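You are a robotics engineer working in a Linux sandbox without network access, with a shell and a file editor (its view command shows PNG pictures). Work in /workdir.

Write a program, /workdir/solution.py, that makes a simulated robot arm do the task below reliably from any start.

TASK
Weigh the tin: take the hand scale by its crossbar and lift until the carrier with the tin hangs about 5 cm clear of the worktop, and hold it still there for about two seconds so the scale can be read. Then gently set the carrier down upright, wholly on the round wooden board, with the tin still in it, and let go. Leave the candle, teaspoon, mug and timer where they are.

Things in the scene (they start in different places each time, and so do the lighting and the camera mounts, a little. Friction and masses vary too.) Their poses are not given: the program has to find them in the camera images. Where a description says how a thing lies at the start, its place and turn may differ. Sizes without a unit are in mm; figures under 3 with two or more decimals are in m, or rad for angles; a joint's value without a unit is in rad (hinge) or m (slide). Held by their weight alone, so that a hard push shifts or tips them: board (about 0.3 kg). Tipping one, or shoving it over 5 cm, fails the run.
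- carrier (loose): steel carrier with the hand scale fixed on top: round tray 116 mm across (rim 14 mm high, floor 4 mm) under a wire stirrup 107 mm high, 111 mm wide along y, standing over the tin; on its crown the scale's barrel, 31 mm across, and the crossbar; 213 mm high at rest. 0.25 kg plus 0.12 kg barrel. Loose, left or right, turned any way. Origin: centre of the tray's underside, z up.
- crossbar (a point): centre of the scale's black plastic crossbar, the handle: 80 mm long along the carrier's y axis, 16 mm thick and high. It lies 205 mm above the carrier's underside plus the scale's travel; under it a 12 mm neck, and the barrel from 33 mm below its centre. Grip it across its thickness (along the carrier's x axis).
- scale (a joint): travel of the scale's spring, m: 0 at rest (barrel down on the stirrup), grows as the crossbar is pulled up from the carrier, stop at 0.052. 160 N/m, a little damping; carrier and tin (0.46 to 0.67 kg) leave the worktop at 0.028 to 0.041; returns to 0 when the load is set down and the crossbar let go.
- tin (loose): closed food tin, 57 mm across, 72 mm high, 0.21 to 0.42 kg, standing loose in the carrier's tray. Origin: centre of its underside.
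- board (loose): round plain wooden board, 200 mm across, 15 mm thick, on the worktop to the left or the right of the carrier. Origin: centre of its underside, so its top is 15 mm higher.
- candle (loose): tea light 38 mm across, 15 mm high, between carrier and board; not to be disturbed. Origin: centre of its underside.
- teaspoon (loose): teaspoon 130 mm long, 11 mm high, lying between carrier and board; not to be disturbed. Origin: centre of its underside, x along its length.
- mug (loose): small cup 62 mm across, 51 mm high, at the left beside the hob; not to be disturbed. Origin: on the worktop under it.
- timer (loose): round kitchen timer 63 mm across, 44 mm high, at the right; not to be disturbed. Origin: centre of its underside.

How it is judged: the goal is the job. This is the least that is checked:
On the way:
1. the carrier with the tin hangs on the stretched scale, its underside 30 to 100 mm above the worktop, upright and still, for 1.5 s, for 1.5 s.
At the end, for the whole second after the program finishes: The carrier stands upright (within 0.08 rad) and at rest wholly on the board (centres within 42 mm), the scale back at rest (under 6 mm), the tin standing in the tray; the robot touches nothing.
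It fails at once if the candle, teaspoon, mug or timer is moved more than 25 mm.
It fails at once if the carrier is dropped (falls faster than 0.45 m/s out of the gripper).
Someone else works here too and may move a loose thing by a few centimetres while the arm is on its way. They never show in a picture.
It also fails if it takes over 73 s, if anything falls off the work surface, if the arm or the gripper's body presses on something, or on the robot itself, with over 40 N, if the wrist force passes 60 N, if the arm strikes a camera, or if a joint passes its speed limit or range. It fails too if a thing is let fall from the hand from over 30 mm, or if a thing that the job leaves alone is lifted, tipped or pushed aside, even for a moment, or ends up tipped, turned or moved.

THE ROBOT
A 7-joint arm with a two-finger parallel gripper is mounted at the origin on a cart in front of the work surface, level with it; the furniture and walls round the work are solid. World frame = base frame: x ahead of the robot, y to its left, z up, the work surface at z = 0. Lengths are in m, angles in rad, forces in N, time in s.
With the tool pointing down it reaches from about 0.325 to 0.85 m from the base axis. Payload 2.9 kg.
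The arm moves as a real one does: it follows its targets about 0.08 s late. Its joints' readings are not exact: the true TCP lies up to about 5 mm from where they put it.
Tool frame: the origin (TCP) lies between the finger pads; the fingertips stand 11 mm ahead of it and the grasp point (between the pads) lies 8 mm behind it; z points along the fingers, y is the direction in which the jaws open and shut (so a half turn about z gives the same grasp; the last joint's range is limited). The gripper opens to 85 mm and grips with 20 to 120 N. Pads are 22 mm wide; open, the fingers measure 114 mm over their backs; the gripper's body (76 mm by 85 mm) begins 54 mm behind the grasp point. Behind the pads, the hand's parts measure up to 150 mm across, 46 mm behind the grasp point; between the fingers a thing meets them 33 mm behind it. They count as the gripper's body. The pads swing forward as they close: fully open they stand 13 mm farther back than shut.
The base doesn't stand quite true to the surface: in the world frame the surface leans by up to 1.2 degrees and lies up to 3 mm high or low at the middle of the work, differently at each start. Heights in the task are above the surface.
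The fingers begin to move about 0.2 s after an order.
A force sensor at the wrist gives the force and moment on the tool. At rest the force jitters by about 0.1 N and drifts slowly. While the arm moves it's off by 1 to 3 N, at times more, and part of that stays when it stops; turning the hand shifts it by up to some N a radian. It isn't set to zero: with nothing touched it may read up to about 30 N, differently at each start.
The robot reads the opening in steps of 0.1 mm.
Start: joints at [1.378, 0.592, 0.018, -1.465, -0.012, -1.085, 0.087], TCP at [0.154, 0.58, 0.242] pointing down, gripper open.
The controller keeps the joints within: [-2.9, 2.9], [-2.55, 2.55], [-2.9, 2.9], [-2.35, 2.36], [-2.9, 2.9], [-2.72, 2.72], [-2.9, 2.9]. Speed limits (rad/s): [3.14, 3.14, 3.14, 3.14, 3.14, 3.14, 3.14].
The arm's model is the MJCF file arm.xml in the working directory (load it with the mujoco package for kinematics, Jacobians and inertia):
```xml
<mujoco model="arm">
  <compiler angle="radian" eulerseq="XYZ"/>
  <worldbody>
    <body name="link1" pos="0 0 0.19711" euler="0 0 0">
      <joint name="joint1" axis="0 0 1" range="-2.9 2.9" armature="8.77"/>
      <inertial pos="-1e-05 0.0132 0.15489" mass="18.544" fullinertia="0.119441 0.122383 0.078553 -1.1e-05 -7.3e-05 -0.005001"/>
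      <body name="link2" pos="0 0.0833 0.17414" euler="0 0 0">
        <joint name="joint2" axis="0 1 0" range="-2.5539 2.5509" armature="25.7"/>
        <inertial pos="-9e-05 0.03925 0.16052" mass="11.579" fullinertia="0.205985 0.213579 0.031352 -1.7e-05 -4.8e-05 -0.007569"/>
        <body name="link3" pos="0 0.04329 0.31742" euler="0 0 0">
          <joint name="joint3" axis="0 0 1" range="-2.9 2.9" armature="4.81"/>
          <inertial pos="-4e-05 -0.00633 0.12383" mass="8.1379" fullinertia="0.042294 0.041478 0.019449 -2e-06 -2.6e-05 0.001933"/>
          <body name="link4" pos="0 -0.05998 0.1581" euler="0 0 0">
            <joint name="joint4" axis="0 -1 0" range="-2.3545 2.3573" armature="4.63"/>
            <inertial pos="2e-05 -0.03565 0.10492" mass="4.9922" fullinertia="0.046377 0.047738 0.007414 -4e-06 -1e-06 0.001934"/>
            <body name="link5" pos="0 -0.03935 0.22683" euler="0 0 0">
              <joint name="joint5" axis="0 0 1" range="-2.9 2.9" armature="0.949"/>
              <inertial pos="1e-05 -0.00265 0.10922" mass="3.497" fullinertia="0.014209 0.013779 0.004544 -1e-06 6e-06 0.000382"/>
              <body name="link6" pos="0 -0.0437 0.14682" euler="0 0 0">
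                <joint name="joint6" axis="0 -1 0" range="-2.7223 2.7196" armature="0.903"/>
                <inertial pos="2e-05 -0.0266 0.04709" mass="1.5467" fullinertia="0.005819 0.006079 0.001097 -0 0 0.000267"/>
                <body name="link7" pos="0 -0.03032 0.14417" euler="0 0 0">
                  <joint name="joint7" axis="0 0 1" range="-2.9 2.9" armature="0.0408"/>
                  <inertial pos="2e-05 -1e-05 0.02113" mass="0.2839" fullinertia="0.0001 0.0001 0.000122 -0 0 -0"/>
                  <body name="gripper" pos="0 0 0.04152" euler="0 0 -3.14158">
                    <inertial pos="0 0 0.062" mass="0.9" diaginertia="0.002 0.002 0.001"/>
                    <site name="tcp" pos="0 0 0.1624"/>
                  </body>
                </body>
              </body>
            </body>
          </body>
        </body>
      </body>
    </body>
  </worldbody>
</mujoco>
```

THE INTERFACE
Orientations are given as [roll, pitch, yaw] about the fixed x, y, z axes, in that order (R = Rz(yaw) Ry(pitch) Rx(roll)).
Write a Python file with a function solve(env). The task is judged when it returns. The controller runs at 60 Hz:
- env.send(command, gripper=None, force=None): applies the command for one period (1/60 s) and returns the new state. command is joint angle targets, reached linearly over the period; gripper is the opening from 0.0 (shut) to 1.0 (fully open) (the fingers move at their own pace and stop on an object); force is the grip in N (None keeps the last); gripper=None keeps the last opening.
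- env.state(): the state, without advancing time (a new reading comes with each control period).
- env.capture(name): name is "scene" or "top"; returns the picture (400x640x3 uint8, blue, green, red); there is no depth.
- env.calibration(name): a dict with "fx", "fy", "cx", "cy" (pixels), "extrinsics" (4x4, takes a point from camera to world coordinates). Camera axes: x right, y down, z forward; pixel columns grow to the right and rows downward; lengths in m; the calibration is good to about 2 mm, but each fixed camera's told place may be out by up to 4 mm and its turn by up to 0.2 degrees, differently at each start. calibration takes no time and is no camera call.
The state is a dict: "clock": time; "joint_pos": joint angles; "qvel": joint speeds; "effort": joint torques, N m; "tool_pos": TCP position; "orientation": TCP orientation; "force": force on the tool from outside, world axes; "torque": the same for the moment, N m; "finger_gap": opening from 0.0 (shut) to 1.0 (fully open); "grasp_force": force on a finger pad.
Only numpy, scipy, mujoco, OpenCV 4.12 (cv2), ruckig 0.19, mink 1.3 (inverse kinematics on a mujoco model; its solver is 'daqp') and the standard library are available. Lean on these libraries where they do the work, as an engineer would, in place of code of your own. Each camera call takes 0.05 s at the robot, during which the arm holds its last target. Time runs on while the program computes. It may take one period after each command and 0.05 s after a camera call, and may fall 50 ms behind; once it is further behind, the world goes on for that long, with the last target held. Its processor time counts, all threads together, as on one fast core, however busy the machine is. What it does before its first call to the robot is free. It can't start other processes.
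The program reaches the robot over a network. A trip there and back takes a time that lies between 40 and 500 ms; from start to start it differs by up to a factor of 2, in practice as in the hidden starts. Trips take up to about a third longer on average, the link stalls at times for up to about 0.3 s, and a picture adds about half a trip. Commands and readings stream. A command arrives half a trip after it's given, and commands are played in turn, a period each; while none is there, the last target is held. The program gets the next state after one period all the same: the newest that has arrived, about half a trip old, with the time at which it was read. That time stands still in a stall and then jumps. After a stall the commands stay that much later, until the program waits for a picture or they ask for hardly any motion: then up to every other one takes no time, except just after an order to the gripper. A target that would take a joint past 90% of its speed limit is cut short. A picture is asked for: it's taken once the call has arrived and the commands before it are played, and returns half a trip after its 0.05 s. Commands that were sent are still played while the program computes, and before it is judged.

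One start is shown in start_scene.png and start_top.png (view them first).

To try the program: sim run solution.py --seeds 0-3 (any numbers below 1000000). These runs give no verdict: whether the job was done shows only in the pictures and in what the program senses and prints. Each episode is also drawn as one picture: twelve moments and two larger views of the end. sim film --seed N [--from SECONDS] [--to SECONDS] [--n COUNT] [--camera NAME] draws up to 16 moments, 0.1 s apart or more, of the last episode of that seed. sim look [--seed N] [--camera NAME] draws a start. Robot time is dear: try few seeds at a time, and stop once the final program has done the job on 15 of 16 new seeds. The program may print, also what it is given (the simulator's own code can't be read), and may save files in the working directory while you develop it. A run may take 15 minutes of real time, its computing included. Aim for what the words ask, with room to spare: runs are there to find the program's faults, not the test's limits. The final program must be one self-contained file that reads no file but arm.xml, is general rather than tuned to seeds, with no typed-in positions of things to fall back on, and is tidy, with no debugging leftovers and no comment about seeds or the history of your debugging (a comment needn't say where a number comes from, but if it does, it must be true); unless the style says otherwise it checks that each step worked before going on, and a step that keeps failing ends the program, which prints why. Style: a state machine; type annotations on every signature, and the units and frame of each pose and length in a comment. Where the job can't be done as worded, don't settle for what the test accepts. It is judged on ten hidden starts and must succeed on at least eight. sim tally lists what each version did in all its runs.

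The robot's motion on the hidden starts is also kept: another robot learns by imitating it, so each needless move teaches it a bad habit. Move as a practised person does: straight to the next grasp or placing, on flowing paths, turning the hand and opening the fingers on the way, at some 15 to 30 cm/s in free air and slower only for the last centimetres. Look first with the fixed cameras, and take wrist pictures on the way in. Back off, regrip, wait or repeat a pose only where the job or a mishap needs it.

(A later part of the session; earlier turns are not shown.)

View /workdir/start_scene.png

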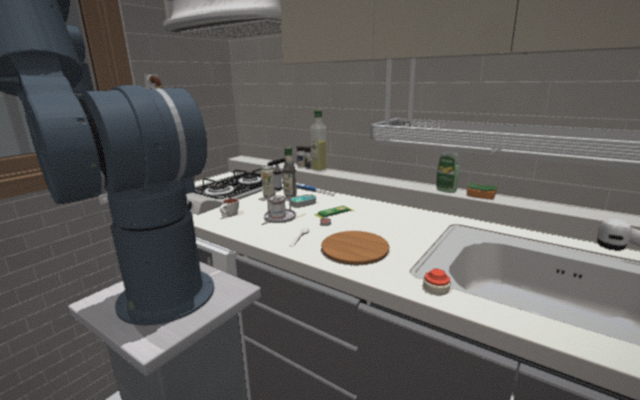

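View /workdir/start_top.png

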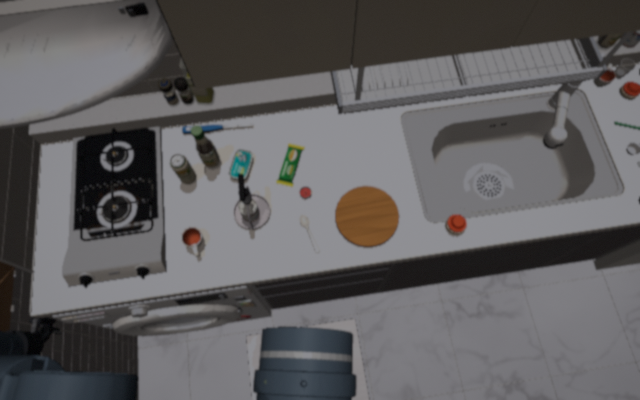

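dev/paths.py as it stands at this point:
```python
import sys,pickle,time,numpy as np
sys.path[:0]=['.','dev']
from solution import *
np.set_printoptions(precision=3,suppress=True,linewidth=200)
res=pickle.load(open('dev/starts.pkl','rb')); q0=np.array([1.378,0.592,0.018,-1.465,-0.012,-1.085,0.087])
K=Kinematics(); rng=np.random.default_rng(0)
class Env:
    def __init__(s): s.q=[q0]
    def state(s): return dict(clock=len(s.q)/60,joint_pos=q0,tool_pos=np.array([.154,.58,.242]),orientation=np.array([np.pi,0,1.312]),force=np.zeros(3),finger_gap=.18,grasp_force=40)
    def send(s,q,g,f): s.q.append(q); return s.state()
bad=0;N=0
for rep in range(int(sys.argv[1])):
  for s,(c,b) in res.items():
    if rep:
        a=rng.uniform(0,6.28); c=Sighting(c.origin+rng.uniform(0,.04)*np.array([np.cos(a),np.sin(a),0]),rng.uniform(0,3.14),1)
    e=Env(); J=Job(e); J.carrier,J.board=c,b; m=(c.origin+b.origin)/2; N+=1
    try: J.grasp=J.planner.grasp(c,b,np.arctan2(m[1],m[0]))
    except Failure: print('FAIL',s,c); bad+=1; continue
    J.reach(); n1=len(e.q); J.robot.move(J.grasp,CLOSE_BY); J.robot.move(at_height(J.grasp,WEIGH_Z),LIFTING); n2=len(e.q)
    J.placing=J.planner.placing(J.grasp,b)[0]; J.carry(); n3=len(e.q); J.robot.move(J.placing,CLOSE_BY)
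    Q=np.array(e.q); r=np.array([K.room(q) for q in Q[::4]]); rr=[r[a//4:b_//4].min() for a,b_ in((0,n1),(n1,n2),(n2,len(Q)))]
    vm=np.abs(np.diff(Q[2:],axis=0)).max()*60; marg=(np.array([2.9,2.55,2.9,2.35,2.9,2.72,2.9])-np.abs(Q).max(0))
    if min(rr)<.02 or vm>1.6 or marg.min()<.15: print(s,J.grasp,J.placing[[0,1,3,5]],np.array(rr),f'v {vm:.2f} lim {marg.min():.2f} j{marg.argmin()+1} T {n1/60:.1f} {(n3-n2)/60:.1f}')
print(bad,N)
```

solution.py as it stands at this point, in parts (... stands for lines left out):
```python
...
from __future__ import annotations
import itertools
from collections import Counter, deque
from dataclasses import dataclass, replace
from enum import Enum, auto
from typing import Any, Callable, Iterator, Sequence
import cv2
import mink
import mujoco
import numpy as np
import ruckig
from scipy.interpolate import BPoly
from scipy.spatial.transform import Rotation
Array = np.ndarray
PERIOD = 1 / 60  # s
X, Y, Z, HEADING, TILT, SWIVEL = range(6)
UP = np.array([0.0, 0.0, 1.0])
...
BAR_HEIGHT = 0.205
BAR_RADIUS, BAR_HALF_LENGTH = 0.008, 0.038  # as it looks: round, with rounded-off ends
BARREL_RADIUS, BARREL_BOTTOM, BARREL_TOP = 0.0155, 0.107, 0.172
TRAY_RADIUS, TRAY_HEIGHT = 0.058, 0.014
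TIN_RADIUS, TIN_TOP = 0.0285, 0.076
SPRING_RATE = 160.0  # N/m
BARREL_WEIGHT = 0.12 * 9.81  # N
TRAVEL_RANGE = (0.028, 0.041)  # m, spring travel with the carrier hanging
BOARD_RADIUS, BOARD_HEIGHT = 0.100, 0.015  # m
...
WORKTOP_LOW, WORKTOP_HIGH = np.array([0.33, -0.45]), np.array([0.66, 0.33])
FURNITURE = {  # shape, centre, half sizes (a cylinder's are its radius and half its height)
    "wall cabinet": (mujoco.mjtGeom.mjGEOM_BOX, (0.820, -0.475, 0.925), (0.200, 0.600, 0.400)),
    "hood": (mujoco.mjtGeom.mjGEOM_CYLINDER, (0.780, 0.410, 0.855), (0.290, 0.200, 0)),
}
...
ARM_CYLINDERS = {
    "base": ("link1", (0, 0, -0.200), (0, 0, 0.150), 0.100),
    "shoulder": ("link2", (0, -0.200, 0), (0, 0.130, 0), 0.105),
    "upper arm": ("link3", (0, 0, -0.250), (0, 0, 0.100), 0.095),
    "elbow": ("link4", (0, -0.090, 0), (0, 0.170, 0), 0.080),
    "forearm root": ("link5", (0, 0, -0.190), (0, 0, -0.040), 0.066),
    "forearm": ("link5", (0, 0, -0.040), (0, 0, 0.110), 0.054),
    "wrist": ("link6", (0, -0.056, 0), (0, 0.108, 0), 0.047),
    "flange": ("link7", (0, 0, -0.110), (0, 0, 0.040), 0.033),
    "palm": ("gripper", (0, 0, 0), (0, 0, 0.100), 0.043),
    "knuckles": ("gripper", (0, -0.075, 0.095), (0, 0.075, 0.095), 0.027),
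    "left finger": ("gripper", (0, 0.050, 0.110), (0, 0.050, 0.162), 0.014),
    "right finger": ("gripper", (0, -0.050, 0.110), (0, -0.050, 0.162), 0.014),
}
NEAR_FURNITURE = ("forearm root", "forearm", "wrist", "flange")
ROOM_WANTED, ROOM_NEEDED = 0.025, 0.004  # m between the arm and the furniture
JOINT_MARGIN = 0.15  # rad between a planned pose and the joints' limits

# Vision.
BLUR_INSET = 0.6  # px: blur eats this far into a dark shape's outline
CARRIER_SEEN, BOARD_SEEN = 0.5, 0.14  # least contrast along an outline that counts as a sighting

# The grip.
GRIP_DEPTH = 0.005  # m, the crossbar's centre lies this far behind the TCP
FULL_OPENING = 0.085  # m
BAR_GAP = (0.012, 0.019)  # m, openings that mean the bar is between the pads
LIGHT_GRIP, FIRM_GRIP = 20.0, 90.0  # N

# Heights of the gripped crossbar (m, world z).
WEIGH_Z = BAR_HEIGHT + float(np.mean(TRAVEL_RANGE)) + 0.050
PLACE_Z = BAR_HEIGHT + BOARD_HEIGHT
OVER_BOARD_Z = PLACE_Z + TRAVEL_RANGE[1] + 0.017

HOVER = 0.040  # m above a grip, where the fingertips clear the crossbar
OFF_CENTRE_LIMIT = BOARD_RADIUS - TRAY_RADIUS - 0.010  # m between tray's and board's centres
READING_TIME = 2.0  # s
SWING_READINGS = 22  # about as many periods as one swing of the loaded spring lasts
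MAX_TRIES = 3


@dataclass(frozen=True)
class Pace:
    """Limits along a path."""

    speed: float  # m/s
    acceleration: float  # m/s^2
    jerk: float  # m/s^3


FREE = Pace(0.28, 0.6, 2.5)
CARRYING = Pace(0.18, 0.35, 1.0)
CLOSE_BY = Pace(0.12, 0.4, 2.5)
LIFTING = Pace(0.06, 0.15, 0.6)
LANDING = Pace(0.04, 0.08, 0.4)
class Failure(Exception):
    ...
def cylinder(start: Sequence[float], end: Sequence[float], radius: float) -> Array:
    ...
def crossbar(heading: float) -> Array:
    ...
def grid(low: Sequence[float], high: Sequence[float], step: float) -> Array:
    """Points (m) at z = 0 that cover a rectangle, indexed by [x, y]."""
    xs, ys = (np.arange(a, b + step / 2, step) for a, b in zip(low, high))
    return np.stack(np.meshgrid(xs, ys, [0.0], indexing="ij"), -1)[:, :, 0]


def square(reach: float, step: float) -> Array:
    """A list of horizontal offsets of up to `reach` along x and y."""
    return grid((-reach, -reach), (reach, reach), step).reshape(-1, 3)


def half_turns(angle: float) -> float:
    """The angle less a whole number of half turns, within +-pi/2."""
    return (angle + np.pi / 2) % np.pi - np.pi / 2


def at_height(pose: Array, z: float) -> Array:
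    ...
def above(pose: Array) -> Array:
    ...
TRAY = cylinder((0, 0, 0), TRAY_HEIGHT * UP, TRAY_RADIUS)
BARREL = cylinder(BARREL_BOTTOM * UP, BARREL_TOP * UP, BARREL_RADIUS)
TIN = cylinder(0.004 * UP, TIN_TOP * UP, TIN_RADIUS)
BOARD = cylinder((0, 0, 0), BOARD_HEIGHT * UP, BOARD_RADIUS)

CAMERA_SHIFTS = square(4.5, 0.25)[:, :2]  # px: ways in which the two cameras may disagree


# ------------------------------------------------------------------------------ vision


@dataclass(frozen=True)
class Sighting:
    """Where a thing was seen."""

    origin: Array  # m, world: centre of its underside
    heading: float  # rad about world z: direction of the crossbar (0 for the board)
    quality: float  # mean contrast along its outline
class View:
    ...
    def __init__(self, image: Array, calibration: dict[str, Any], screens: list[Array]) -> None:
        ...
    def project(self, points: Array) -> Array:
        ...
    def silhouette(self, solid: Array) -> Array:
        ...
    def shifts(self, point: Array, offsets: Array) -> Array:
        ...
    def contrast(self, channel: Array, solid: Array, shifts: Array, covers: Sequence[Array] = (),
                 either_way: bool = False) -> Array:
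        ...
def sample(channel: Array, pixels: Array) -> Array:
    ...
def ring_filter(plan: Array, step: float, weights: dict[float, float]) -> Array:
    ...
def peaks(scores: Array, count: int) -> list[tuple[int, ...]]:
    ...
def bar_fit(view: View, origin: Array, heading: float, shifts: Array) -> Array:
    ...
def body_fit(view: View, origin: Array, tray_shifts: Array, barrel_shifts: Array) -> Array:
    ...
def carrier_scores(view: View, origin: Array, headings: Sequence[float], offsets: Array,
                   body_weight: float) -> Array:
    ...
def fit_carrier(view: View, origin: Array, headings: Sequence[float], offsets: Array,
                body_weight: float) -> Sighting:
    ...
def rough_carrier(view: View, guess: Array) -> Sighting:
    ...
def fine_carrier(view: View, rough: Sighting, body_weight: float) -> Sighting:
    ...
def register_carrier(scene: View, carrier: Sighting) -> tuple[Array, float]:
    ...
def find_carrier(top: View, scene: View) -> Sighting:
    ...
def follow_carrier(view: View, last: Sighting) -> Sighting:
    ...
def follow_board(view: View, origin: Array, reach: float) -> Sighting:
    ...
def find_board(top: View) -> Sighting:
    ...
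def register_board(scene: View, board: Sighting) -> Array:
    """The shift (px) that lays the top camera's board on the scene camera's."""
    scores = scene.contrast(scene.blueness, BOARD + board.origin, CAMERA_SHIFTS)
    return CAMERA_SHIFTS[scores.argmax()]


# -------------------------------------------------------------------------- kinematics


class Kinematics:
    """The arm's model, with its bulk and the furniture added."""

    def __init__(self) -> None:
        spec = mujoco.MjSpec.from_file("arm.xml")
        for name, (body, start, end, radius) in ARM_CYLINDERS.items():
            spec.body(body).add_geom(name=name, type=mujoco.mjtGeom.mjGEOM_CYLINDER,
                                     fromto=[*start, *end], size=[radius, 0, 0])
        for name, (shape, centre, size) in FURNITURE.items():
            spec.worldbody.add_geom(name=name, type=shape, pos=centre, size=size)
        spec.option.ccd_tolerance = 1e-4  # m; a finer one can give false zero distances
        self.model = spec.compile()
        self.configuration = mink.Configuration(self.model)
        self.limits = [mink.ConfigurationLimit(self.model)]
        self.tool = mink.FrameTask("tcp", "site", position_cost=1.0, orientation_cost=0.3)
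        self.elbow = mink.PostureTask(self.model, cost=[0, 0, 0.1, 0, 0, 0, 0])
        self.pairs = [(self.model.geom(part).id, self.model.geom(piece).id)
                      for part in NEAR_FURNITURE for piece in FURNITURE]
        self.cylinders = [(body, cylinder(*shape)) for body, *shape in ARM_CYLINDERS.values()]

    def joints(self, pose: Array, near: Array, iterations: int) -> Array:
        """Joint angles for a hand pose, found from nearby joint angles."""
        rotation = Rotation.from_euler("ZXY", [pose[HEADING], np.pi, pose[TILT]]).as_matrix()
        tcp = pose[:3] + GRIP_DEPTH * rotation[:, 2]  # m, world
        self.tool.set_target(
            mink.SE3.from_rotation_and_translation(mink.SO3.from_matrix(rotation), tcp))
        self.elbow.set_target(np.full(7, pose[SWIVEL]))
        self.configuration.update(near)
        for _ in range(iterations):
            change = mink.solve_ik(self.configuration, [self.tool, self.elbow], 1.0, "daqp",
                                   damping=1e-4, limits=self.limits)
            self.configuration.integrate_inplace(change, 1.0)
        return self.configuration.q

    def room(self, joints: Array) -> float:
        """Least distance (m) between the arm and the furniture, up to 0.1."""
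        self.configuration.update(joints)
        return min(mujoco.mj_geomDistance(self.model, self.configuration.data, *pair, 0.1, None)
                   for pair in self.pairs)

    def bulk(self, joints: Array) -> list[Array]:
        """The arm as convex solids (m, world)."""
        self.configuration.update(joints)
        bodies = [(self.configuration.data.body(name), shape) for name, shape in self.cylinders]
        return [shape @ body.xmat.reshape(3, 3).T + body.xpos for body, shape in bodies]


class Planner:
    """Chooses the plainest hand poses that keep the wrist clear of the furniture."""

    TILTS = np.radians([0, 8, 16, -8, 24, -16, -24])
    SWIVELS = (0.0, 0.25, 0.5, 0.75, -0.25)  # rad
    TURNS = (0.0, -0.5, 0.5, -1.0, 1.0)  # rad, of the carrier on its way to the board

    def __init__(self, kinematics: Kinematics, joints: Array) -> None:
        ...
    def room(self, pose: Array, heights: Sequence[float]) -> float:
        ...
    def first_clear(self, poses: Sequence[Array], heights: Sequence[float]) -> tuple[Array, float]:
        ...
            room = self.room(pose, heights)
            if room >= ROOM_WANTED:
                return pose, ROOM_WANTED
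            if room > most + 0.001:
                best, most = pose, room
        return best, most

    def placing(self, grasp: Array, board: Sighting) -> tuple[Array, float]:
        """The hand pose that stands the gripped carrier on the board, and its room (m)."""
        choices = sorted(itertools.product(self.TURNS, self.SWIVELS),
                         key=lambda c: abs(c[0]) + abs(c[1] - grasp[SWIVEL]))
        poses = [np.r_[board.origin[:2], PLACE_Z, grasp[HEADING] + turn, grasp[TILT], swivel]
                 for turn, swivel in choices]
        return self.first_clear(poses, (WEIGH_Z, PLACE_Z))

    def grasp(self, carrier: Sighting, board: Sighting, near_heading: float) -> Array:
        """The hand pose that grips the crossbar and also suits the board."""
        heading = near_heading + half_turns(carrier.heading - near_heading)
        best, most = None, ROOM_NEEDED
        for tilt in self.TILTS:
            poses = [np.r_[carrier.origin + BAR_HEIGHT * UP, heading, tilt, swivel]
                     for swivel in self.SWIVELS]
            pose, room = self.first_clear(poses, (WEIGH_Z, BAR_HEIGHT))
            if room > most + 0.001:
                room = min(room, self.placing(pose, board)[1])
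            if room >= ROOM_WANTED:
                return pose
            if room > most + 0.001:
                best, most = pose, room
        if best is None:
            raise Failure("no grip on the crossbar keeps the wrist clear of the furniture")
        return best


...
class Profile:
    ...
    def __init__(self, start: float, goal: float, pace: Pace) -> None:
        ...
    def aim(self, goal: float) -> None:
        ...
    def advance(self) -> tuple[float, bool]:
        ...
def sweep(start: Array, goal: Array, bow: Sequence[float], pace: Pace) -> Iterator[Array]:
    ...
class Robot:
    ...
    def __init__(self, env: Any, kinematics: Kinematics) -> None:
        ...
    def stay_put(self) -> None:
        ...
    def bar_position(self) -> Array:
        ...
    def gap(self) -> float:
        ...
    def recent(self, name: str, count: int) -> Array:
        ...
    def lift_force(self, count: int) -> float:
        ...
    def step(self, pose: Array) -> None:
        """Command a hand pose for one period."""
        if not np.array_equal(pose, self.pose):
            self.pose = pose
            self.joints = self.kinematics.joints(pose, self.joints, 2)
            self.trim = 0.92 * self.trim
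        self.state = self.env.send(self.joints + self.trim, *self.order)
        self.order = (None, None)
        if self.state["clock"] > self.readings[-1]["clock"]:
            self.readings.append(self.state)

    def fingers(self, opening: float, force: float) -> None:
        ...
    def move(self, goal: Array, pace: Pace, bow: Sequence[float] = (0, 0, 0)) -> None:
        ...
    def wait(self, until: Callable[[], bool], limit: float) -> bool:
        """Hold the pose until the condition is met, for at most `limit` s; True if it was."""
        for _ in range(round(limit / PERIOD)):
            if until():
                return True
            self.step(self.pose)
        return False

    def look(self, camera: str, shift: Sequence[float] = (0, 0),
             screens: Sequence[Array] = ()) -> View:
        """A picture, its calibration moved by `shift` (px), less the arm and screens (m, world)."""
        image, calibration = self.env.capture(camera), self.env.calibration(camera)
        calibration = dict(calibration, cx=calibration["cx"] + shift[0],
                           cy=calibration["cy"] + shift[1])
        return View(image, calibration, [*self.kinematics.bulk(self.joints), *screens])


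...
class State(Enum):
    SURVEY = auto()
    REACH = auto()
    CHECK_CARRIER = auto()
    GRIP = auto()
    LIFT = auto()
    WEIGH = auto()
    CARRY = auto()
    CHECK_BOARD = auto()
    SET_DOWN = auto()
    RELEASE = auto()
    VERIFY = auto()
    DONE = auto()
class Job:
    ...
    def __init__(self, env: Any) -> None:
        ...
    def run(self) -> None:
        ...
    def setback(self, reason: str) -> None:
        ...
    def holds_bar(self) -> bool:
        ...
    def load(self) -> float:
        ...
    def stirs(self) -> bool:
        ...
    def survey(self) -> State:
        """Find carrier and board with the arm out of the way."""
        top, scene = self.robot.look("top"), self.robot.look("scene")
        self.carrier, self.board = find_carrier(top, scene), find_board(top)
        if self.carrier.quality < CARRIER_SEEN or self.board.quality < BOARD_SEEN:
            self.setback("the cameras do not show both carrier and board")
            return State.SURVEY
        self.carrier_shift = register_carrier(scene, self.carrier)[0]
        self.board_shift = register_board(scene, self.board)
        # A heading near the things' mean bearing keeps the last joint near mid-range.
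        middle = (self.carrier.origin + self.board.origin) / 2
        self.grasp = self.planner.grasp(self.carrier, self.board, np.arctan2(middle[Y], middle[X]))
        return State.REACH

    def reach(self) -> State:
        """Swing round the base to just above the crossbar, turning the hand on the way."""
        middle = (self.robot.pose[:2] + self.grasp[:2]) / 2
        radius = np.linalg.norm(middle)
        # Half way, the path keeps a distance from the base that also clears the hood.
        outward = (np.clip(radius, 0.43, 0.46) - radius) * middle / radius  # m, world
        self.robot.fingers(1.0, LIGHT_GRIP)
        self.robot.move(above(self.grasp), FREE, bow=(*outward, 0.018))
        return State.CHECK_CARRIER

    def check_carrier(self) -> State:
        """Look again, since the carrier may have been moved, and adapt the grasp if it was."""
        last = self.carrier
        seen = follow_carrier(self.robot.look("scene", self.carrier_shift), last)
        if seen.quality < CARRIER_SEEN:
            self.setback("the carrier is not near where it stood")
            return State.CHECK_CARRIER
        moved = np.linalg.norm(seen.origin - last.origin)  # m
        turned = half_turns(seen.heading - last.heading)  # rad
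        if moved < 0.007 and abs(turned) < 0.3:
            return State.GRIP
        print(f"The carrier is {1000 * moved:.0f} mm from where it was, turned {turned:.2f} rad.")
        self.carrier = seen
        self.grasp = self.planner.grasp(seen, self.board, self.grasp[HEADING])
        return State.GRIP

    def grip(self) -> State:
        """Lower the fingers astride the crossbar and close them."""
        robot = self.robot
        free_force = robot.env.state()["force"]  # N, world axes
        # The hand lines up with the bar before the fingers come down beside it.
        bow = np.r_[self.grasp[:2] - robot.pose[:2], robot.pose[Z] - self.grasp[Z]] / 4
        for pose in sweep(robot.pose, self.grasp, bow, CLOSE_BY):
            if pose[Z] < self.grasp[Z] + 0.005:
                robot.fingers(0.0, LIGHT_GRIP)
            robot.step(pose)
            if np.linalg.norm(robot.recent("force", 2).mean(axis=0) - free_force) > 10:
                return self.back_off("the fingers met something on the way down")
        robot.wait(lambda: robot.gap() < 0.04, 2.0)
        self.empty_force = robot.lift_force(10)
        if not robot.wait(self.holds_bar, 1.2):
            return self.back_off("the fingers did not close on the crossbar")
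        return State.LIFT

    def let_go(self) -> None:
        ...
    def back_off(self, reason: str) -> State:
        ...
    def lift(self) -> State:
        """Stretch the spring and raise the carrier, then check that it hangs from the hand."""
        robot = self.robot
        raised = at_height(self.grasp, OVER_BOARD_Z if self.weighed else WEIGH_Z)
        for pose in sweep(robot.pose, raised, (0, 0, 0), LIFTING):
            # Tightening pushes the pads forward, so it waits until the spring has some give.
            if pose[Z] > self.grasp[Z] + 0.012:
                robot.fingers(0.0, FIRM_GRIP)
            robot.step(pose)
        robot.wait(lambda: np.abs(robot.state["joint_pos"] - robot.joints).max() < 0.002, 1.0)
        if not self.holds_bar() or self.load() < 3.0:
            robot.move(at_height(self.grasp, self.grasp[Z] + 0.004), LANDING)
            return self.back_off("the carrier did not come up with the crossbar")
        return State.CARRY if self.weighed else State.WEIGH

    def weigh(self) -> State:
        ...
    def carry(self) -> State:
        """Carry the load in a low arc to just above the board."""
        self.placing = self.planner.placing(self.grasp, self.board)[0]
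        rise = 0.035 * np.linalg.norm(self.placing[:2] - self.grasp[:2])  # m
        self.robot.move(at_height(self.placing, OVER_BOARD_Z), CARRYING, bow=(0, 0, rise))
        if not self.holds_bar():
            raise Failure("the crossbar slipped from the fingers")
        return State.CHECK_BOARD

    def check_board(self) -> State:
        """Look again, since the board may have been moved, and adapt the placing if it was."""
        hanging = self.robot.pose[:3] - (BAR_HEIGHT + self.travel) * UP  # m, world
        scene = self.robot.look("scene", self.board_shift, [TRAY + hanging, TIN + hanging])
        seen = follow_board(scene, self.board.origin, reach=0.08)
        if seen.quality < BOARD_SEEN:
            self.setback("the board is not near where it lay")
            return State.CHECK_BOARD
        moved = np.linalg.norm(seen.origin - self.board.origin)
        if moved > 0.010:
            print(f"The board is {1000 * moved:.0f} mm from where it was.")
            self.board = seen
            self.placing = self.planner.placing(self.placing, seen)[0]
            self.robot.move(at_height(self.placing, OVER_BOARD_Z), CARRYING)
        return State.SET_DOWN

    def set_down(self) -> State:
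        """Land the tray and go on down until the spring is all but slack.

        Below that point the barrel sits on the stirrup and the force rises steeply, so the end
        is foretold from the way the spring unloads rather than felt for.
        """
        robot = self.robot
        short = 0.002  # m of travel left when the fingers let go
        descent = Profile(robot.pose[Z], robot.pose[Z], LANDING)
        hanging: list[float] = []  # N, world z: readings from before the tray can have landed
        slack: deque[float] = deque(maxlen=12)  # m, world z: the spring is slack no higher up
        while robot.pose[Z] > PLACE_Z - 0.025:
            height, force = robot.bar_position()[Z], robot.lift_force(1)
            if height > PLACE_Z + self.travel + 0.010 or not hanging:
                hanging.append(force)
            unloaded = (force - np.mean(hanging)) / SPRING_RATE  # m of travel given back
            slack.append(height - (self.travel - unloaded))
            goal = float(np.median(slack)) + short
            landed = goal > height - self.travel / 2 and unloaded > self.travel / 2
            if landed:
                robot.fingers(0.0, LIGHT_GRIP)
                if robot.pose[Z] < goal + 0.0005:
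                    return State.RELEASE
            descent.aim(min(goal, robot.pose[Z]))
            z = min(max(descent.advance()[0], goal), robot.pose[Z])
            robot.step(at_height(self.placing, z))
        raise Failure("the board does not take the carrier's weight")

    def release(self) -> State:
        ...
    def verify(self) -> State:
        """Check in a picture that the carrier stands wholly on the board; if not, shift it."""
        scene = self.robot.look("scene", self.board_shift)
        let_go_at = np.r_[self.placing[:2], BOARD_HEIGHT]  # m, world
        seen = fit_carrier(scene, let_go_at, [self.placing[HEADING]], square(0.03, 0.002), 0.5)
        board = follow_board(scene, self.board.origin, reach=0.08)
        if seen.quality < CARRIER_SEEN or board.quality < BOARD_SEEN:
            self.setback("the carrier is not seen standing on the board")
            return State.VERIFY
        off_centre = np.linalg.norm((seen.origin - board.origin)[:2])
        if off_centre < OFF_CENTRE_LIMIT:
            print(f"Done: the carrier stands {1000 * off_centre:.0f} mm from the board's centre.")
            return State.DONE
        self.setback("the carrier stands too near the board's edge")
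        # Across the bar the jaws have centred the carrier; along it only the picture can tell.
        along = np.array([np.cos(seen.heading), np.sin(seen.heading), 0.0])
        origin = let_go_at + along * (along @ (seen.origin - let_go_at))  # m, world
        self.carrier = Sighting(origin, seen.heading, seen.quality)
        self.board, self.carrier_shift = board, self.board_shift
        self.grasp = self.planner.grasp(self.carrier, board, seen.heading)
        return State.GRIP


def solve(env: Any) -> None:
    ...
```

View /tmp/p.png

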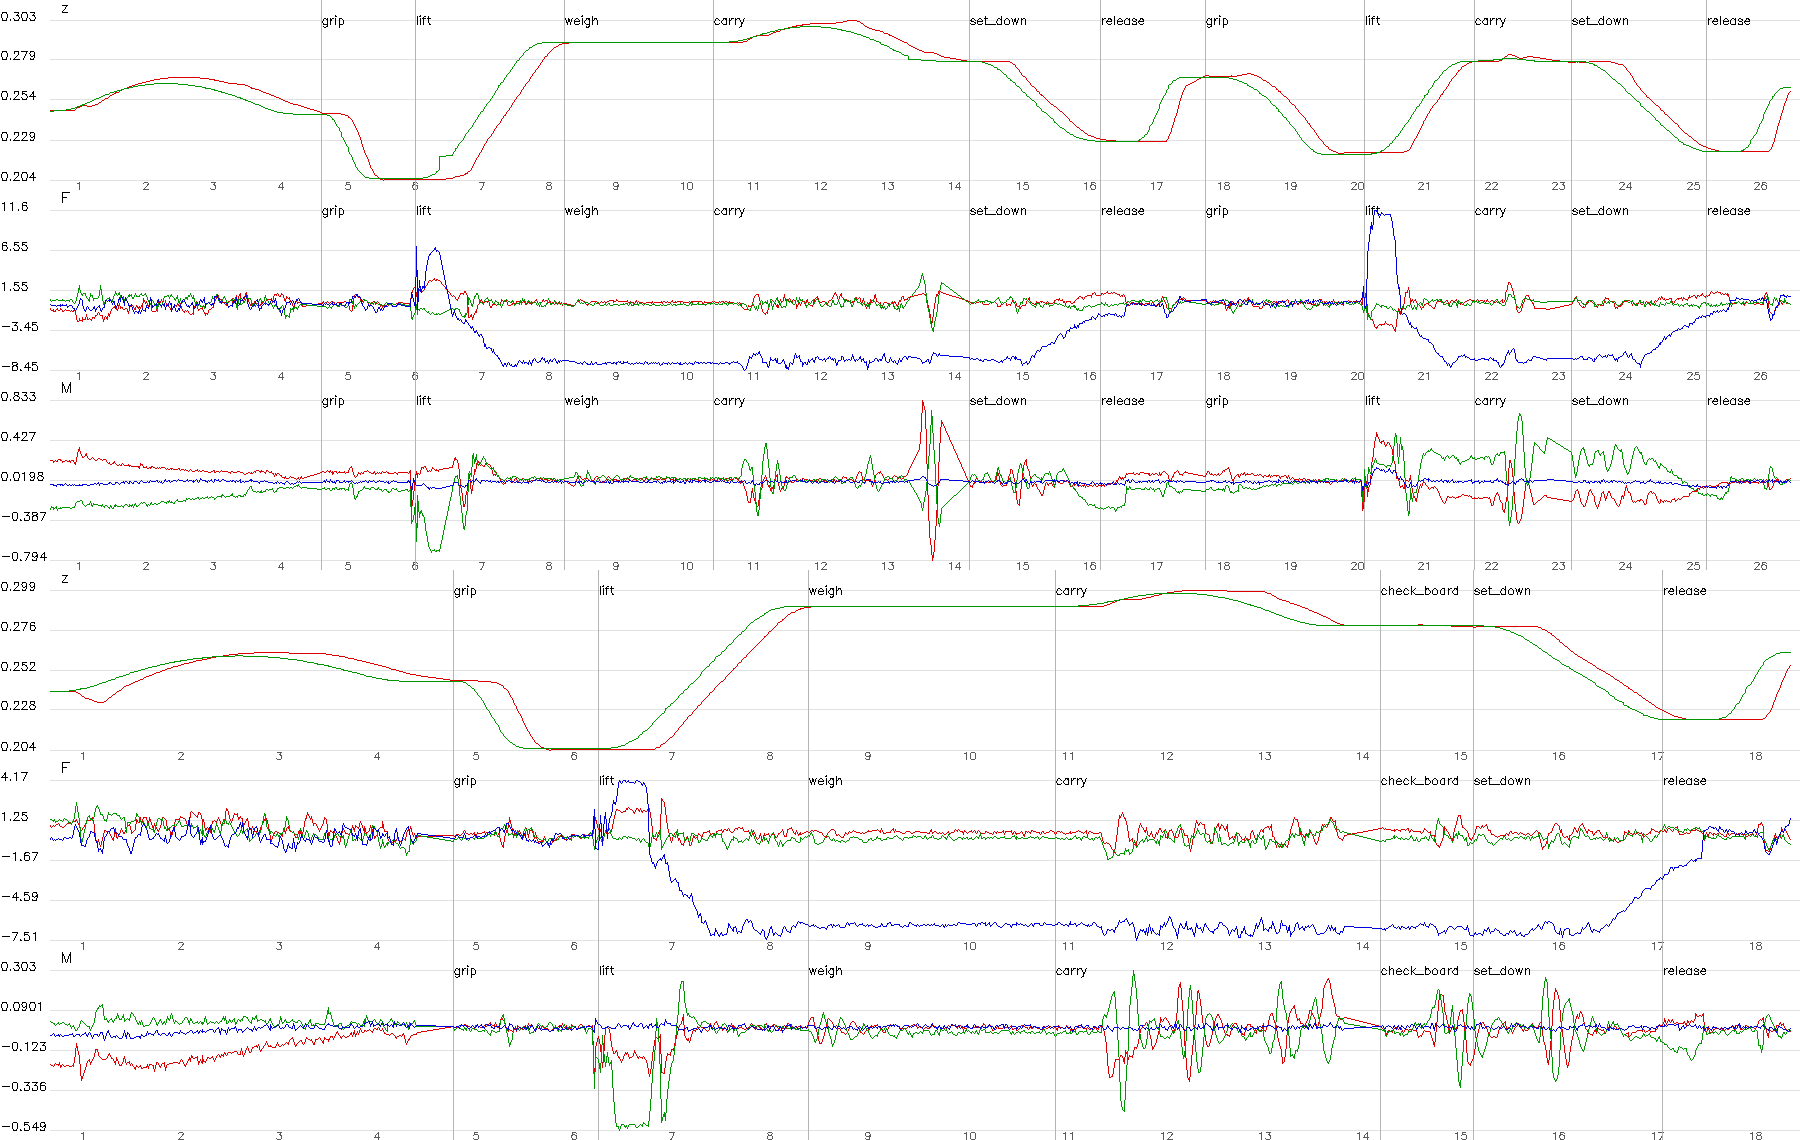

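```bash
cd /workdir; python - <<'E'
exec(open('dev/ed.py').read())
# named thresholds
between('# The grip.','@dataclass(frozen=True)\nclass Pace','''# The grip.
GRIP_DEPTH = 0.005  # m, the crossbar's centre lies this far behind the TCP
FULL_OPENING = 0.085  # m
BAR_GAP = (0.012, 0.019)  # m, openings that mean the bar is between the pads
LIGHT_GRIP, FIRM_GRIP = 20.0, 90.0  # N
BUMP_FORCE = 10.0  # N at the wrist that mean something is in the way
LEAST_LOAD = 3.0  # N on the hand that mean the carrier hangs from it

# Heights of the gripped crossbar (m, world z).
WEIGH_Z = BAR_HEIGHT + float(np.mean(TRAVEL_RANGE)) + 0.050
PLACE_Z = BAR_HEIGHT + BOARD_HEIGHT
PLACE_Z_RANGE = (PLACE_Z - 0.025, PLACE_Z + 0.018)  # allowing for the worktop's lean
OVER_BOARD_Z = PLACE_Z + TRAVEL_RANGE[1] + 0.017

HOVER = 0.040  # m above a grip, where the fingertips clear the crossbar
OFF_CENTRE_LIMIT = BOARD_RADIUS - TRAY_RADIUS - 0.010  # m between tray's and board's centres
READING_TIME = 2.0  # s
SWING_READINGS = 22  # about as many periods as one swing of the loaded spring lasts
MAX_TRIES = 3


''')
rep('''that counts as a sighting
''','''that counts as a sighting
CARRIER_MOVED, BOARD_MOVED = 0.007, 0.010  # m: smaller changes between looks are taken for noise
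CARRIER_TURNED = 0.3  # rad, likewise
''')
rep('moved < 0.007 and abs(turned) < 0.3','moved < CARRIER_MOVED and abs(turned) < CARRIER_TURNED')
rep('''self.board.origin)
        if moved > 0.010:''','''self.board.origin)  # m
        if moved > BOARD_MOVED:''')
rep('self.load() < 3.0','self.load() < LEAST_LOAD')
rep('- free_force) > 10:','- free_force) > BUMP_FORCE:')
rep('robot.env.state()["force"]','robot.state["force"]')
rep('''    """A list of horizontal offsets of up to `reach` along x and y."""''','''    """A list of offsets of up to `reach` along x and y, in the unit of `reach` and `step`."""''')
rep('''    """Points (m) at z = 0 that cover a rectangle, indexed by [x, y]."""''','''    """Points at z = 0 that cover a rectangle, in its unit and frame, indexed by [x, y]."""''')
rep('''    """The angle less a whole''','''    """The angle (rad) less a whole''')
rep('''board.origin)[:2])
        if off_centre''','''board.origin)[:2])  # m
        if off_centre''')
rep('''        middle = (self.robot.pose[:2] + self.grasp[:2]) / 2
        radius = np.linalg.norm(middle)
''','''        middle = (self.robot.pose[:2] + self.grasp[:2]) / 2  # m, world
        radius = np.linalg.norm(middle)  # m from the base's axis
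''')
rep('''        middle = (self.carrier.origin + self.board.origin) / 2
''','''        middle = (self.carrier.origin + self.board.origin) / 2  # m, world
''')
rep('''self.grasp[Z]] / 4
''','''self.grasp[Z]] / 4  # m, world
''')
# fresh state and arrival check
rep('''        self.state = self.env.send(self.joints + self.trim, *self.order)
        self.order = (None, None)
        if self.state["clock"] > self.readings[-1]["clock"]:
            self.readings.append(self.state)
''','''        self.note(self.env.send(self.joints + self.trim, *self.order))
        self.order = (None, None)

    def note(self, state: dict[str, Any]) -> None:
        """Keep a state, and add it to the readings unless the link has only repeated it."""
        self.state = state
        if state["clock"] > self.readings[-1]["clock"]:
            self.readings.append(state)
''')
rep('''    def look(self''','''    def confirm_arrival(self) -> None:
        """Give up unless the hand is within a centimetre of its pose, or soon gets there."""
        if not self.wait(lambda: np.linalg.norm(self.bar_position() - self.pose[:3]) < 0.01, 2.0):
            raise Failure("the arm does not reach its target")

    def look(self''')
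rep('''self.env.calibration(camera)
''','''self.env.calibration(camera)
        self.note(self.env.state())
''')
rep('''self.carrier_shift), last)
''','''self.carrier_shift), last)
        self.robot.confirm_arrival()
''')
rep('''TIN + hanging])
''','''TIN + hanging])
        self.robot.confirm_arrival()
''')
rep('''        let_go_at = np.r_''','''        self.robot.confirm_arrival()
        let_go_at = np.r_''')
# placing with room check
between('    def placing(','    def grasp(','''    def best_placing(self, grasp: Array, board: Sighting) -> tuple[Array, float]:
        """The hand pose that stands the gripped carrier on the board, and its room (m)."""
        choices = sorted(itertools.product(self.SHORTFALLS, self.TURNS, self.SWIVELS),
                         key=lambda c: (c[0], abs(c[1]) + abs(c[2] - grasp[SWIVEL])))
        poses = [np.array([board.origin[X] - shortfall, board.origin[Y], PLACE_Z,
                           grasp[HEADING] + turn, grasp[TILT], swivel])
                 for shortfall, turn, swivel in choices]
        return self.first_clear(poses, (WEIGH_Z, PLACE_Z))

    def placing(self, grasp: Array, board: Sighting) -> Array:
        """The same hand pose, provided that it has the room needed."""
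        pose, room = self.best_placing(grasp, board)
        if room < ROOM_NEEDED:
            raise Failure("the wrist cannot get over the board without meeting the furniture")
        return pose

''')
rep('self.placing(pose, board)[1]','self.best_placing(pose, board)[1]')
rep('self.planner.placing(self.grasp, self.board)[0]','self.planner.placing(self.grasp, self.board)')
rep('self.planner.placing(self.placing, seen)[0]','self.planner.placing(self.placing, seen)')
rep('''on its way to the board
''','''on its way to the board
    SHORTFALLS = (0.0, 0.018)  # m along world x, by which the tray may stop short of its centre
''')
rep("may stop short of its centre","may miss the board's centre")
# set-down bounds
rep('while robot.pose[Z] > PLACE_Z - 0.025:','while robot.pose[Z] > PLACE_Z_RANGE[0]:')
rep('''            slack.append(height - (self.travel - unloaded))
            goal = float(np.median(slack)) + short
            landed = goal > height - self.travel / 2 and unloaded > self.travel / 2
            if landed:
''','''            if height > PLACE_Z_RANGE[1] and unloaded > self.travel + BUMP_FORCE / SPRING_RATE:
                raise Failure("the tray has landed on something higher than the board")
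            slack.append(height - (self.travel - unloaded))
            goal = min(float(np.median(slack)) + short, PLACE_Z_RANGE[1])  # m, world z
            if unloaded > self.travel / 2:
''')
save()
E
sed -i 's/placing(J.grasp,b)\[0\]/placing(J.grasp,b)/' dev/paths.py; python dev/paths.py 1; awk 'length>100' solution.py; python -m pyflakes solution.py 2>&1|head; sed -n 325,565p solution.py
python - <<'E'
import sys,pickle,time; sys.path[:0]=['.','dev']
from solution import *
res=pickle.load(open('dev/starts.pkl','rb')); q0=np.array([1.378,0.592,0.018,-1.465,-0.012,-1.085,0.087]);K=Kinematics();P=Planner(K,q0);rng=np.random.default_rng(1);R=[]
for s,(c,b) in res.items():
    m=(c.origin+b.origin)/2;g=P.grasp(c,b,np.arctan2(m[1],m[0]));p=P.placing(g,b)
    for k in range(8):
        a=k*np.pi/4;b2=Sighting(b.origin+.04*np.array([np.cos(a),np.sin(a),0]),0,1);p2,r=P.best_placing(p,b2)
        q=q0.copy();q[0]=np.arctan2(p[1],p[0]);q=K.joints(at_height(p,OVER_BOARD_Z),q,8);rm=1
        for u in np.linspace(0,1,10): q=K.joints(at_height(p+(p2-p)*u,OVER_BOARD_Z),q,3);rm=min(rm,K.room(q))
        R.append((r,rm,abs(p2[3]-p[3]),abs(p2[5]-p[5]),b2.origin[0]-p2[0]))
R=np.array(R);print(R.min(0),(R[:,0]<.015).mean(),(R[:,1]<.01).mean(),(R[:,2:]>1e-6).mean(0))
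E
```

```text
33 [ 0.529  0.173  0.205 -1.37  -0.14   0.75 ] [ 0.506 -0.216 -1.37   0.75 ] [0.028 0.015 0.015] v 0.89 lim 0.39 j4 T 3.0 3.0
0 100
    places = [rough_carrier(top, plan[inner][index]) for index in peaks((ring * dark)[inner], 5)]
    best = max(places, key=lambda place: place.quality + register_carrier(scene, place)[1])
    seen = fine_carrier(top, best, body_weight=0.3)
    return replace(seen, quality=(seen.quality + register_carrier(scene, seen)[1]) / 2)


def follow_carrier(view: View, last: Sighting) -> Sighting:
    """Search for the carrier within some centimetres of where it last stood."""
    plan = grid((-0.066, -0.066), (0.066, 0.066), 0.003)  # m, offsets
    scores = carrier_scores(view, last.origin, [last.heading], plan.reshape(-1, 3), 1.0)
    places = [rough_carrier(view, last.origin + plan[index])
              for index in peaks(scores.reshape(plan.shape[:2]), 3)]
    return fine_carrier(view, max(places, key=lambda place: place.quality), body_weight=1.0)


def follow_board(view: View, origin: Array, reach: float) -> Sighting:
    """Search for the board's edge within `reach` of an origin (m, world)."""
    for offsets in (square(reach, 0.004), square(0.006, 0.001)):
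        scores = view.contrast(view.blueness, BOARD + origin, view.shifts(origin, offsets))
        origin = origin + offsets[scores.argmax()]
    return Sighting(origin, 0.0, float(scores.max()))


def find_board(top: View) -> Sighting:
    """Search the worktop for a brown disc of the board's size."""
    step = 0.004  # m
    plan = grid(WORKTOP_LOW - BOARD_RADIUS, WORKTOP_HIGH + BOARD_RADIUS, step)
    blueness = sample(top.blueness, top.project(plan + BOARD_HEIGHT / 2 * UP))
    brown = np.clip(np.median(blueness) - blueness, 0, 0.4)
    disc = ring_filter(brown, step, {BOARD_RADIUS - 0.007: 1.0, BOARD_RADIUS + 0.007: -1.0})
    return follow_board(top, plan[peaks(disc, 1)[0]], reach=0.008)


def register_board(scene: View, board: Sighting) -> Array:
    """The shift (px) that lays the top camera's board on the scene camera's."""
    scores = scene.contrast(scene.blueness, BOARD + board.origin, CAMERA_SHIFTS)
    return CAMERA_SHIFTS[scores.argmax()]


# -------------------------------------------------------------------------- kinematics


class Kinematics:
    """The arm's model, with its bulk and the furniture added."""

    def __init__(self) -> None:
        spec = mujoco.MjSpec.from_file("arm.xml")
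        for name, (body, start, end, radius) in ARM_CYLINDERS.items():
            spec.body(body).add_geom(name=name, type=mujoco.mjtGeom.mjGEOM_CYLINDER,
                                     fromto=[*start, *end], size=[radius, 0, 0])
        for name, (shape, centre, size) in FURNITURE.items():
            spec.worldbody.add_geom(name=name, type=shape, pos=centre, size=size)
        spec.option.ccd_tolerance = 1e-4  # m; a finer one can give false zero distances
        self.model = spec.compile()
        self.configuration = mink.Configuration(self.model)
        self.limits = [mink.ConfigurationLimit(self.model)]
        self.tool = mink.FrameTask("tcp", "site", position_cost=1.0, orientation_cost=0.3)
        self.elbow = mink.PostureTask(self.model, cost=[0, 0, 0.1, 0, 0, 0, 0])
        self.pairs = [(self.model.geom(part).id, self.model.geom(piece).id)
                      for part in NEAR_FURNITURE for piece in FURNITURE]
        self.cylinders = [(body, cylinder(*shape)) for body, *shape in ARM_CYLINDERS.values()]

    def joints(self, pose: Array, near: Array, iterations: int) -> Array:
        """Joint angles for a hand pose, found from nearby joint angles."""
        rotation = Rotation.from_euler("ZXY", [pose[HEADING], np.pi, pose[TILT]]).as_matrix()
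        tcp = pose[:3] + GRIP_DEPTH * rotation[:, 2]  # m, world
        self.tool.set_target(
            mink.SE3.from_rotation_and_translation(mink.SO3.from_matrix(rotation), tcp))
        self.elbow.set_target(np.full(7, pose[SWIVEL]))
        self.configuration.update(near)
        for _ in range(iterations):
            change = mink.solve_ik(self.configuration, [self.tool, self.elbow], 1.0, "daqp",
                                   damping=1e-4, limits=self.limits)
            self.configuration.integrate_inplace(change, 1.0)
        return self.configuration.q

    def room(self, joints: Array) -> float:
        """Least distance (m) between the arm and the furniture, up to 0.1."""
        self.configuration.update(joints)
        return min(mujoco.mj_geomDistance(self.model, self.configuration.data, *pair, 0.1, None)
                   for pair in self.pairs)

    def bulk(self, joints: Array) -> list[Array]:
        """The arm as convex solids (m, world)."""
        self.configuration.update(joints)
        bodies = [(self.configuration.data.body(name), shape) for name, shape in self.cylinders]
        return [shape @ body.xmat.reshape(3, 3).T + body.xpos for body, shape in bodies]


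class Planner:
    """Chooses the plainest hand poses that keep the wrist clear of the furniture."""

    TILTS = np.radians([0, 8, 16, -8, 24, -16, -24])
    SWIVELS = (0.0, 0.25, 0.5, 0.75, -0.25)  # rad
    TURNS = (0.0, -0.5, 0.5, -1.0, 1.0)  # rad, of the carrier on its way to the board
    SHORTFALLS = (0.0, 0.018)  # m along world x, by which the tray may miss the board's centre

    def __init__(self, kinematics: Kinematics, joints: Array) -> None:
        self.kinematics = kinematics
        self.elbow_up = np.array(joints)  # rad: a sample of the arm's working posture

    def room(self, pose: Array, heights: Sequence[float]) -> float:
        """Least room (m) with the hand at each height (m, world) over the pose."""
        joints = self.elbow_up.copy()
        bearing = np.arctan2(pose[Y], pose[X])
        joints[0], joints[6] = bearing, np.clip(bearing - pose[HEADING], -2.8, 2.8)
        rooms = []
        for z, iterations in zip(heights, (5, 2)):
            joints = self.kinematics.joints(at_height(pose, z), joints, iterations)
            if np.any(np.abs(joints) > self.kinematics.model.jnt_range[:, 1] - JOINT_MARGIN):
                return -np.inf
            rooms.append(self.kinematics.room(joints))
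        return min(rooms)

    def first_clear(self, poses: Sequence[Array], heights: Sequence[float]) -> tuple[Array, float]:
        """The first pose with the room wanted, or else the roomiest, and its room (m)."""
        best, most = poses[0], -np.inf
        for pose in poses:
            room = self.room(pose, heights)
            if room >= ROOM_WANTED:
                return pose, ROOM_WANTED
            if room > most + 0.001:
                best, most = pose, room
        return best, most

    def best_placing(self, grasp: Array, board: Sighting) -> tuple[Array, float]:
        """The hand pose that stands the gripped carrier on the board, and its room (m)."""
        choices = sorted(itertools.product(self.SHORTFALLS, self.TURNS, self.SWIVELS),
                         key=lambda c: (c[0], abs(c[1]) + abs(c[2] - grasp[SWIVEL])))
        poses = [np.array([board.origin[X] - shortfall, board.origin[Y], PLACE_Z,
                           grasp[HEADING] + turn, grasp[TILT], swivel])
                 for shortfall, turn, swivel in choices]
        return self.first_clear(poses, (WEIGH_Z, PLACE_Z))

    def placing(self, grasp: Array, board: Sighting) -> Array:
        """The same hand pose, provided that it has the room needed."""
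        pose, room = self.best_placing(grasp, board)
        if room < ROOM_NEEDED:
            raise Failure("the wrist cannot get over the board without meeting the furniture")
        return pose

    def grasp(self, carrier: Sighting, board: Sighting, near_heading: float) -> Array:
        """The hand pose that grips the crossbar and also suits the board."""
        heading = near_heading + half_turns(carrier.heading - near_heading)
        best, most = None, ROOM_NEEDED
        for tilt in self.TILTS:
            poses = [np.r_[carrier.origin + BAR_HEIGHT * UP, heading, tilt, swivel]
                     for swivel in self.SWIVELS]
            pose, room = self.first_clear(poses, (WEIGH_Z, BAR_HEIGHT))
            if room > most + 0.001:
                room = min(room, self.best_placing(pose, board)[1])
            if room >= ROOM_WANTED:
                return pose
            if room > most + 0.001:
                best, most = pose, room
        if best is None:
            raise Failure("no grip on the crossbar keeps the wrist clear of the furniture")
        return best


# ------------------------------------------------------------------------------ motion


class Profile:
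    """A jerk-limited move along one coordinate (m), whose goal may change on the way."""

    def __init__(self, start: float, goal: float, pace: Pace) -> None:
        self.generator = ruckig.Ruckig(1, PERIOD)
        self.input, self.output = ruckig.InputParameter(1), ruckig.OutputParameter(1)
        self.input.current_position = [start]
        self.input.max_velocity = [pace.speed]
        self.input.max_acceleration = [pace.acceleration]
        self.input.max_jerk = [pace.jerk]
        self.aim(goal)

    def aim(self, goal: float) -> None:
        """Head for this goal (m)."""
        self.input.target_position = [goal]

    def advance(self) -> tuple[float, bool]:
        """The position (m) one period on, and whether that is the goal."""
        result = self.generator.update(self.input, self.output)
        self.output.pass_to_input(self.input)
        return self.output.new_position[0], result != ruckig.Result.Working


def sweep(start: Array, goal: Array, bow: Sequence[float], pace: Pace) -> Iterator[Array]:
    """Hand poses, one a period, along an arc whose middle bows out by `bow` (m, world)."""
    middle = (start + goal) / 2 + 2 * np.r_[bow, 0, 0, 0]
    poses = BPoly(np.array([start, middle, goal])[:, None], [0, 1])(np.linspace(0, 1, 200))
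    levers = np.array([1, 1, 1, 0.1, 0.3, 0.2])  # m of path that a unit of each coordinate is worth
    distances = np.r_[0, np.cumsum(np.linalg.norm(np.diff(poses, axis=0) * levers, axis=1))]
    profile, arrived = Profile(0.0, distances[-1], pace), False
    while not arrived:
        distance, arrived = profile.advance()
        yield np.array([np.interp(distance, distances, column) for column in poses.T])


class Robot:
    """Streams hand poses to the arm and keeps its latest readings."""

    def __init__(self, env: Any, kinematics: Kinematics) -> None:
        self.env, self.kinematics = env, kinematics
        self.state = env.state()
        self.readings: deque[dict[str, Any]] = deque([self.state], maxlen=30)
        self.order = self.last_order = (None, None)  # for the fingers: unsent, and latest
        self.pose = np.r_[self.bar_position(), self.state["orientation"][2], 0.0,
                          self.state["joint_pos"][2]]  # the hand pose last commanded
        self.joints = kinematics.joints(self.pose, self.state["joint_pos"], 3)
        self.stay_put()

    def stay_put(self) -> None:
        """Aim the joints where they have stopped, so that they don't jerk the last bit later."""
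        self.trim = self.state["joint_pos"] - self.joints  # rad, fades once the hand moves on

    def bar_position(self) -> Array:
        """Where the latest reading puts the gripped crossbar's centre (m, world)."""
        fingers = Rotation.from_euler("xyz", self.state["orientation"]).apply(UP)
        return self.state["tool_pos"] - GRIP_DEPTH * fingers

    def gap(self) -> float:
        """The opening between the pads (m)."""
        return self.state["finger_gap"] * FULL_OPENING

    def recent(self, name: str, count: int) -> Array:
        """The latest readings of "force" (N) or "torque" (N m), in world axes, a row each."""
        return np.array([reading[name] for reading in self.readings][-count:])

    def lift_force(self, count: int) -> float:
        """Mean of the latest readings of the force on the tool along world z (N)."""
        return float(self.recent("force", count)[:, Z].mean())

    def step(self, pose: Array) -> None:
        """Command a hand pose for one period."""
        if not np.array_equal(pose, self.pose):
            self.pose = pose
            self.joints = self.kinematics.joints(pose, self.joints, 2)
            self.trim = 0.92 * self.trim
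        self.note(self.env.send(self.joints + self.trim, *self.order))
        self.order = (None, None)

[0.00544532 0.00544197 0.         0.         0.        ] 0.0075 0.00125 [0.01125 0.1525  0.05625]
```

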